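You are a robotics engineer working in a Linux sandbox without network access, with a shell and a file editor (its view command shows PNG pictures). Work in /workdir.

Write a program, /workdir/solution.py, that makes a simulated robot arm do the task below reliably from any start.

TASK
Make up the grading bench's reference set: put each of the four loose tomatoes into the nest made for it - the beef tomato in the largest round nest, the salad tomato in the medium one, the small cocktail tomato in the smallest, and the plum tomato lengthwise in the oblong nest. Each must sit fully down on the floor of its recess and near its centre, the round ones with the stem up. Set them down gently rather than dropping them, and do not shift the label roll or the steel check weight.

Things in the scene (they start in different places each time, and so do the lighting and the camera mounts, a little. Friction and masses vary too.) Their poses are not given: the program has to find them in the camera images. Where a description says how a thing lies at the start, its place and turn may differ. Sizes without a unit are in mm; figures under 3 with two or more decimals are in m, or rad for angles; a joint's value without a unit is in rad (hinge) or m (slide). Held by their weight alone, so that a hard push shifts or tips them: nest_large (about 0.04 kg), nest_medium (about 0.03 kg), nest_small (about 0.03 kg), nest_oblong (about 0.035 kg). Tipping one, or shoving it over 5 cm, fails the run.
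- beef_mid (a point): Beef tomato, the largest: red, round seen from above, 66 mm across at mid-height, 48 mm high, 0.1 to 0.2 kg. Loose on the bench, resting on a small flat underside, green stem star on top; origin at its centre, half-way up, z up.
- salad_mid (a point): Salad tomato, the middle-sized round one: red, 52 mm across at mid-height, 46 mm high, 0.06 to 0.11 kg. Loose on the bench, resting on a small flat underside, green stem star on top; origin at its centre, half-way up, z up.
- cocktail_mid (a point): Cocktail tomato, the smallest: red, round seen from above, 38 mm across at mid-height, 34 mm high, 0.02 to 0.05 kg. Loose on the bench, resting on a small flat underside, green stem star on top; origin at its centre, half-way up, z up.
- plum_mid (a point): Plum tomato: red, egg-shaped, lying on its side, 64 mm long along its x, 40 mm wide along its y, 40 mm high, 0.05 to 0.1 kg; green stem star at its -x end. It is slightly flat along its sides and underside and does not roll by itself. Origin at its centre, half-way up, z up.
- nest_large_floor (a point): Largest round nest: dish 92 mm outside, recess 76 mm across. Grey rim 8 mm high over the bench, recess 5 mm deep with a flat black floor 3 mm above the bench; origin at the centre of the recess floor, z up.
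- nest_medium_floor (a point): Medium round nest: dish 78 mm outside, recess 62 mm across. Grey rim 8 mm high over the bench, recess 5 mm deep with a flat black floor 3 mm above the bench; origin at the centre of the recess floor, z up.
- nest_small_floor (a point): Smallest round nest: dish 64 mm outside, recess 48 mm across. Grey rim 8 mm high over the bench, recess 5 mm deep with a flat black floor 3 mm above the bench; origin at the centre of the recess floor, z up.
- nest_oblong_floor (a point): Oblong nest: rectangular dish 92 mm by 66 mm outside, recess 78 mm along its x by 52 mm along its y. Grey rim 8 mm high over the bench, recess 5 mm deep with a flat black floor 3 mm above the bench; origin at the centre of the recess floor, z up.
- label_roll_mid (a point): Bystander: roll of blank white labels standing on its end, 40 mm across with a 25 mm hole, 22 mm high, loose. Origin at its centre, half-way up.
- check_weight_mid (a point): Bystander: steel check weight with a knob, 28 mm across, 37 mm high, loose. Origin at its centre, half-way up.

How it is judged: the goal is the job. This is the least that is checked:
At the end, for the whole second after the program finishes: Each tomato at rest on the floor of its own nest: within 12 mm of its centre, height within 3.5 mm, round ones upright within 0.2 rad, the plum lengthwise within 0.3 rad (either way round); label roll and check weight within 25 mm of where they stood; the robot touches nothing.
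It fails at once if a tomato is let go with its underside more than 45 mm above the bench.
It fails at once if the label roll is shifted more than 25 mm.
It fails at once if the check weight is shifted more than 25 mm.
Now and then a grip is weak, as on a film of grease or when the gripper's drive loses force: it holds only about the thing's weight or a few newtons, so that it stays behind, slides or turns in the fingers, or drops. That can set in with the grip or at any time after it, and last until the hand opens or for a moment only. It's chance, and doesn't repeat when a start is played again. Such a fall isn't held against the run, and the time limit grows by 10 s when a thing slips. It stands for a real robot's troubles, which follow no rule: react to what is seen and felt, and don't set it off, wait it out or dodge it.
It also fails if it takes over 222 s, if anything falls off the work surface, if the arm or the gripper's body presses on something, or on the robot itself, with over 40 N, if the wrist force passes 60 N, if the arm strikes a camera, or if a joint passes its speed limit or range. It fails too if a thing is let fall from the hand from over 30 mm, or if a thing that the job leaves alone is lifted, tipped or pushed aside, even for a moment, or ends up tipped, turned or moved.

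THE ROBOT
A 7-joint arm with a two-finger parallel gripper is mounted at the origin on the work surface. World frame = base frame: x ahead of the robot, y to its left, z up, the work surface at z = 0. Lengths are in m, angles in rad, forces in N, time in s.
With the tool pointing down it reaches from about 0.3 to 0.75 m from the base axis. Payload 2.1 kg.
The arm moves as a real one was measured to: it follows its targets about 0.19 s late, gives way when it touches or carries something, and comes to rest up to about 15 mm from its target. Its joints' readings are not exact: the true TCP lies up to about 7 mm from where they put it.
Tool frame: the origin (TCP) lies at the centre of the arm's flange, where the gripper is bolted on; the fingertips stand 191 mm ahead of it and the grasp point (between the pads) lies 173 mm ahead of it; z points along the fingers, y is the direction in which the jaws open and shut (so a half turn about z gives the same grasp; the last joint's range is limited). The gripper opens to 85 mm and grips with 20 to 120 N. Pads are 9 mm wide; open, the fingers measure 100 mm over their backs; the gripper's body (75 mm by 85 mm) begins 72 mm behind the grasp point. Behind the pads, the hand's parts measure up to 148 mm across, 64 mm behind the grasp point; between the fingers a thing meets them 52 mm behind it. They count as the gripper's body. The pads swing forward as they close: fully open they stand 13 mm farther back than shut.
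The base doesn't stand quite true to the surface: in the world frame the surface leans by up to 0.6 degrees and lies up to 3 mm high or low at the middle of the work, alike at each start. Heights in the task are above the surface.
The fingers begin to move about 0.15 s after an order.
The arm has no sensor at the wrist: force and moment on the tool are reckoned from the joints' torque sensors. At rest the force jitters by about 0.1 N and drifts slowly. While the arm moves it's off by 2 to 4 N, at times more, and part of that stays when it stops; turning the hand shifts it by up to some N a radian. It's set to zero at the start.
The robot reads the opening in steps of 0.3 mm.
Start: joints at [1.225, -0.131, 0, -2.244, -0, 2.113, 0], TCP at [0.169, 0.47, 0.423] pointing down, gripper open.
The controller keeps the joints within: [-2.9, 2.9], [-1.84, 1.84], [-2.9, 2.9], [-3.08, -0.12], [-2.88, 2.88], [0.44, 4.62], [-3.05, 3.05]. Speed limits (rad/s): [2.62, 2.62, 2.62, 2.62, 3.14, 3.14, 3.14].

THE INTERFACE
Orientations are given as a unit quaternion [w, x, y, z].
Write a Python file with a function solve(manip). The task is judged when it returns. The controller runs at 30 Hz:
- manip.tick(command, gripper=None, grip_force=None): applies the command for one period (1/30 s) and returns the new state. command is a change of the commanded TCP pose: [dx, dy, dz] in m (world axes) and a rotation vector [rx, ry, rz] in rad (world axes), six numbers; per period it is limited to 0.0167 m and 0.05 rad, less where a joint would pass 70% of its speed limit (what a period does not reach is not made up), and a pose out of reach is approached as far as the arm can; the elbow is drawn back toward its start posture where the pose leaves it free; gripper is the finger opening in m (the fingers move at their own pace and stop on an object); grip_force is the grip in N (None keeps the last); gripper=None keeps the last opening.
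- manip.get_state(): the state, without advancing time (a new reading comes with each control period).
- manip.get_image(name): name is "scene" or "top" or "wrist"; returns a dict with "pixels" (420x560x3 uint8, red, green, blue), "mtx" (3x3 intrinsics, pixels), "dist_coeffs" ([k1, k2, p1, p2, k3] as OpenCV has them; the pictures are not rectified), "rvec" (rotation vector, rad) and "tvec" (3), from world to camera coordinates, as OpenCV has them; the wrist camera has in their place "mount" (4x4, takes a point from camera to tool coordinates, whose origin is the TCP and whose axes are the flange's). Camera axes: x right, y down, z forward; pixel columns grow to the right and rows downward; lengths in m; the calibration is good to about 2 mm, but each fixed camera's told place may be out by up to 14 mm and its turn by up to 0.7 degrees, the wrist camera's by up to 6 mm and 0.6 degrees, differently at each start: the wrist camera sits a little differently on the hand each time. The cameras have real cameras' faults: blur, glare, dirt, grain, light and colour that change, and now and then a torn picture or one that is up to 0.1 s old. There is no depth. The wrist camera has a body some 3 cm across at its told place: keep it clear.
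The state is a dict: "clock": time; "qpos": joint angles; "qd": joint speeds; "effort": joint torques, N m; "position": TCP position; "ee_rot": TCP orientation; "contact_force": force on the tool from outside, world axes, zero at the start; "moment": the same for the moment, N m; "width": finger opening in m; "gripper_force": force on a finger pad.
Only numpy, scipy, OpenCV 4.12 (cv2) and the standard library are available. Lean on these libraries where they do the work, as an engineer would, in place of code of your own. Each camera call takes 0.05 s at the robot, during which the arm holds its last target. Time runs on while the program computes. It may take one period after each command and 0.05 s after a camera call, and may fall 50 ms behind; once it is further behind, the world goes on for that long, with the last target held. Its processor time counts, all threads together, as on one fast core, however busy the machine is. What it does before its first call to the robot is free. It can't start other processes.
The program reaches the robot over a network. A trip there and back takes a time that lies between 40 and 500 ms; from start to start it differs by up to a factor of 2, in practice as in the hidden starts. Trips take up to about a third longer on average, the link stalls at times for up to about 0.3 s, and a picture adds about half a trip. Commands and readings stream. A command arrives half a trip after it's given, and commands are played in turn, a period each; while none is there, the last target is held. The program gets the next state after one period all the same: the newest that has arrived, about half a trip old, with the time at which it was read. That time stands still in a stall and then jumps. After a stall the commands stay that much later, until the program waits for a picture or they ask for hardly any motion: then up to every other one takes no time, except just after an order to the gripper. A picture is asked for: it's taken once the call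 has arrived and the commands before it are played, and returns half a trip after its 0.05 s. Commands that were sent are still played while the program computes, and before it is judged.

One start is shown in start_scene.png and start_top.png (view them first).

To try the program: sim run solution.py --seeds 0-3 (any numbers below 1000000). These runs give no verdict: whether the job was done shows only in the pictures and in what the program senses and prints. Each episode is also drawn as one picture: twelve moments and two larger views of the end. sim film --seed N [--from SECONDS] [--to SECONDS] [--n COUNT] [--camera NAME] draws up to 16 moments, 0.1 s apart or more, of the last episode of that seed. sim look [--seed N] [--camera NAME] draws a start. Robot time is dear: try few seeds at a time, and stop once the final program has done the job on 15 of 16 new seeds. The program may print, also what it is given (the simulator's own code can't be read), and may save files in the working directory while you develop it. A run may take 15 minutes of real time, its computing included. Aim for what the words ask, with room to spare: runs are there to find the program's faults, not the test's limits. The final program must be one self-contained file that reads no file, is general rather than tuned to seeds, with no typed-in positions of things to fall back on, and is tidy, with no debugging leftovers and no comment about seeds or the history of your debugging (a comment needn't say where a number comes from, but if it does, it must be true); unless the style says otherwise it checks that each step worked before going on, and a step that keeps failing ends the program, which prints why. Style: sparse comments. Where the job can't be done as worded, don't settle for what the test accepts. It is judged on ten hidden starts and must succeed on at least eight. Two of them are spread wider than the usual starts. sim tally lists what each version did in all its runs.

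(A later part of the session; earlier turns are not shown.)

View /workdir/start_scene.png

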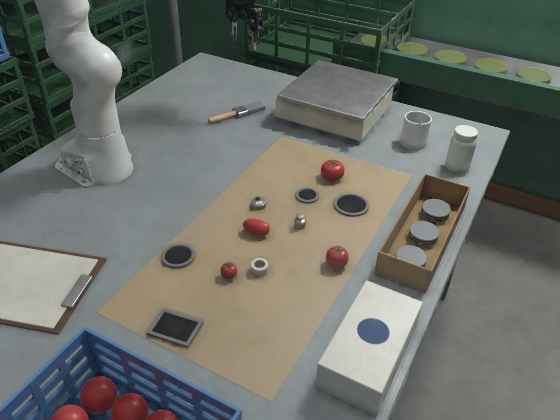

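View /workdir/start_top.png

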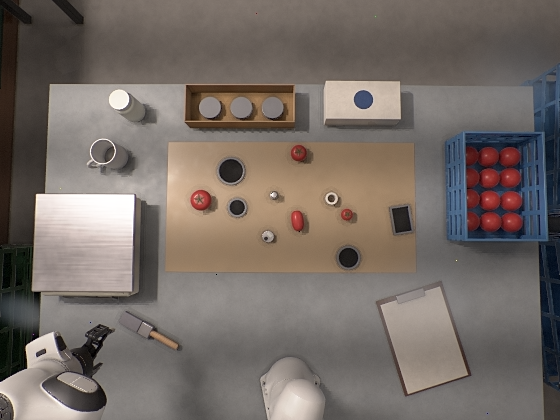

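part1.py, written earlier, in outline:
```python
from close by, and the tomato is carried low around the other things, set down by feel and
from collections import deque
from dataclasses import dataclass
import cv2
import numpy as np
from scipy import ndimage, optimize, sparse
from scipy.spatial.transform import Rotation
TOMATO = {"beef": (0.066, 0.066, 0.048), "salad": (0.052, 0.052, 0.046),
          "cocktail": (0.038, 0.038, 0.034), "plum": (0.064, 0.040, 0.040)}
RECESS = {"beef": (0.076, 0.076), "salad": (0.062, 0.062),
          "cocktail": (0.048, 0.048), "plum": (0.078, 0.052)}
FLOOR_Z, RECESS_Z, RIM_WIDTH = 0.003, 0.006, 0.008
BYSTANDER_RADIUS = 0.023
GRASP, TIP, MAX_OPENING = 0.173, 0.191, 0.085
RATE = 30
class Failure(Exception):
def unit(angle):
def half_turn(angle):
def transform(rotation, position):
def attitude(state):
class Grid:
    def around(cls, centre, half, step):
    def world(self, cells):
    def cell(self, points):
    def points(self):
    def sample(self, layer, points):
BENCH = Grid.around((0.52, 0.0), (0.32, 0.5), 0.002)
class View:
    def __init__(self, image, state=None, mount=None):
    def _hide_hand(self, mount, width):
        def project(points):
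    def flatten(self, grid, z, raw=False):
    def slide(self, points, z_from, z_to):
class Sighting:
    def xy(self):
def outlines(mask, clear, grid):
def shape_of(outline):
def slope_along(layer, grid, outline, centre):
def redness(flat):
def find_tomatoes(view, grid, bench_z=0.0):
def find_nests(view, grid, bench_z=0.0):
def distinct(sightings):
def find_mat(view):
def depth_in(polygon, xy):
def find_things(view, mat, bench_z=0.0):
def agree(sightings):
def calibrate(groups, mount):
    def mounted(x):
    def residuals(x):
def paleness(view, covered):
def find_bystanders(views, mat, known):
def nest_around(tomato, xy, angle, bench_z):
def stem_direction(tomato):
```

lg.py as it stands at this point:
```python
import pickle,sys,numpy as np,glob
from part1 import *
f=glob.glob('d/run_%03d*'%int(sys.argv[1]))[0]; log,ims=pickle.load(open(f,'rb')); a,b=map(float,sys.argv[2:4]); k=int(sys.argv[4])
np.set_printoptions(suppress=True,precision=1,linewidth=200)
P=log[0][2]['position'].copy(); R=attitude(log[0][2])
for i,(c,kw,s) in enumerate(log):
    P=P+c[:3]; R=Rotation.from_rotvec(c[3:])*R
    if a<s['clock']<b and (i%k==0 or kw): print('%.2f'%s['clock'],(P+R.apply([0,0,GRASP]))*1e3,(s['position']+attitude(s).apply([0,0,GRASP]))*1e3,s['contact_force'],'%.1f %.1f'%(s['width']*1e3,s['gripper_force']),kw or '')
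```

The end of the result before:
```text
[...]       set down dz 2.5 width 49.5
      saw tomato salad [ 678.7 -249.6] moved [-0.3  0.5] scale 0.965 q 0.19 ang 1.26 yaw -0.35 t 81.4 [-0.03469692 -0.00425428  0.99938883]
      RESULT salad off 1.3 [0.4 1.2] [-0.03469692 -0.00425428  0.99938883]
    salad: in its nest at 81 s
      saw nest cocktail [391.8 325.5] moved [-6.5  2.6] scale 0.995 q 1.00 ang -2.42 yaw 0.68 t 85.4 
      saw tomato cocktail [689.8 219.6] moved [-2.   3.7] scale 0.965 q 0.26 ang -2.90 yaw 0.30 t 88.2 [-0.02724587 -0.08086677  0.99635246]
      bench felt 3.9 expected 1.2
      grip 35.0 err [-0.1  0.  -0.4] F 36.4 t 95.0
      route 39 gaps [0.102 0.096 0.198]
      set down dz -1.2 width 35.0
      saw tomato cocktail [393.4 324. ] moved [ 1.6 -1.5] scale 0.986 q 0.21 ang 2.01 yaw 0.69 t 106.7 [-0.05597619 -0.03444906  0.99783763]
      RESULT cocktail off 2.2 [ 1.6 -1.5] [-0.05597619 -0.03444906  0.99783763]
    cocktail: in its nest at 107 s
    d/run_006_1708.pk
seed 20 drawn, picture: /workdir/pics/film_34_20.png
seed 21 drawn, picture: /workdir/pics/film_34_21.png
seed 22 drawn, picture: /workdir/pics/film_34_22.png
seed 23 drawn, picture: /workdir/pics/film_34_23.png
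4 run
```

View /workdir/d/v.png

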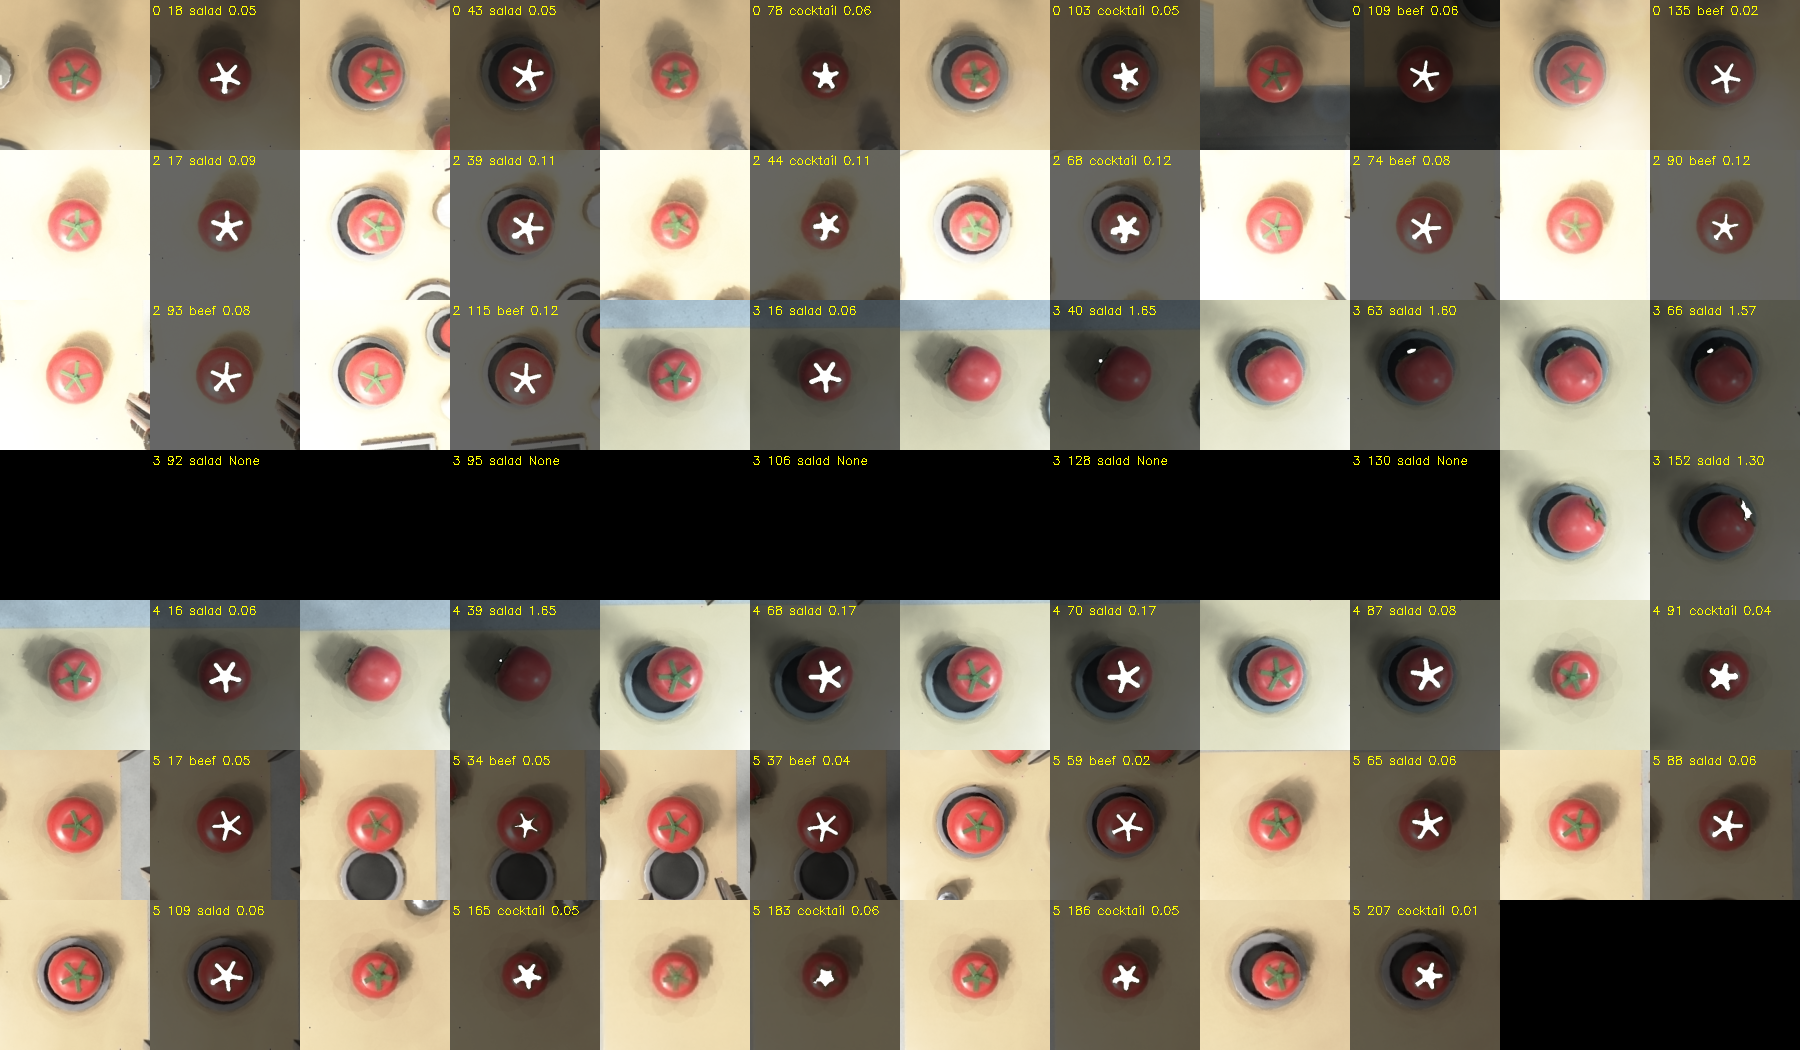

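```bash
cd /workdir; cat > t5.py <<'E'
from part1 import *
import pickle,glob,sys
exec(open('part2.py').read())
class M:
    def __init__(s,log,ims): s.log,s.ims,s.k=log,ims,0; s.st=log[0][2]
    def get_state(s): return s.st
    def tick(s,c,**k): return s.st
    def get_image(s,n):
        _,im,i=s.ims[s.k]; s.k+=1; s.st=s.log[i][2]; return im
rows=[]
_fb=find_bystanders
def find_bystanders(views,mat,known):
    r=_fb(views,mat,known)
    covered = np.zeros(BENCH.size[::-1], np.uint8)
    for xy, radius in known: cv2.circle(covered, tuple(map(int, BENCH.cell(xy).round())), int(radius / BENCH.step) + 2, 1, -1)
    a=np.uint8(views[-1].flatten(BENCH,.018)[0][...,::-1]).copy()
    for xy in r: cv2.circle(a,tuple(map(int,BENCH.cell(xy).round())),13,(255,0,0),1)
    P=[np.uint8(np.dstack([np.clip(np.nan_to_num(paleness(v,covered>0),nan=.03)*1500,0,255)]*3)) for v in (views[-1],views[1])]
    w=np.uint8(views[1].flatten(BENCH,.018)[0][...,::-1])
    rows.append(np.hstack([x.transpose(1,0,2)[::-1,::-1][20:250,30:470] for x in [a,w]+P])); return r
Arm.resync=lambda s:None
for r in sys.argv[1:]:
    Job(M(*pickle.load(open(glob.glob('d/run_%03d*'%int(r))[0],'rb')))).survey()
cv2.imwrite('d/v.png',np.vstack(rows))
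E
python3 t5.py 6 7 8 9 2 | grep BYS
```

View /workdir/d/v.png

```text
BYS [(0.114, [0.584, -0.172]), (0.023, [0.56, 0.15])]
BYS [(0.169, [0.518, -0.13]), (0.118, [0.438, 0.11]), (0.077, [0.54, -0.028]), (0.017, [0.588, 0.264])]
BYS [(0.149, [0.396, -0.216]), (0.105, [0.402, -0.15]), (0.069, [0.564, 0.21]), (0.015, [0.454, -0.304]), (0.009, [0.72, 0.192])]
BYS [(0.164, [0.536, -0.196]), (0.1, [0.488, 0.058]), (0.091, [0.424, 0.264]), (0.022, [0.626, -0.258])]
BYS [(0.057, [0.616, -0.11]), (0.02, [0.522, 0.28]), (0.011, [0.522, 0.106]), (0.01, [0.546, 0.094]), (0.008, [0.528, -0.02])]
```

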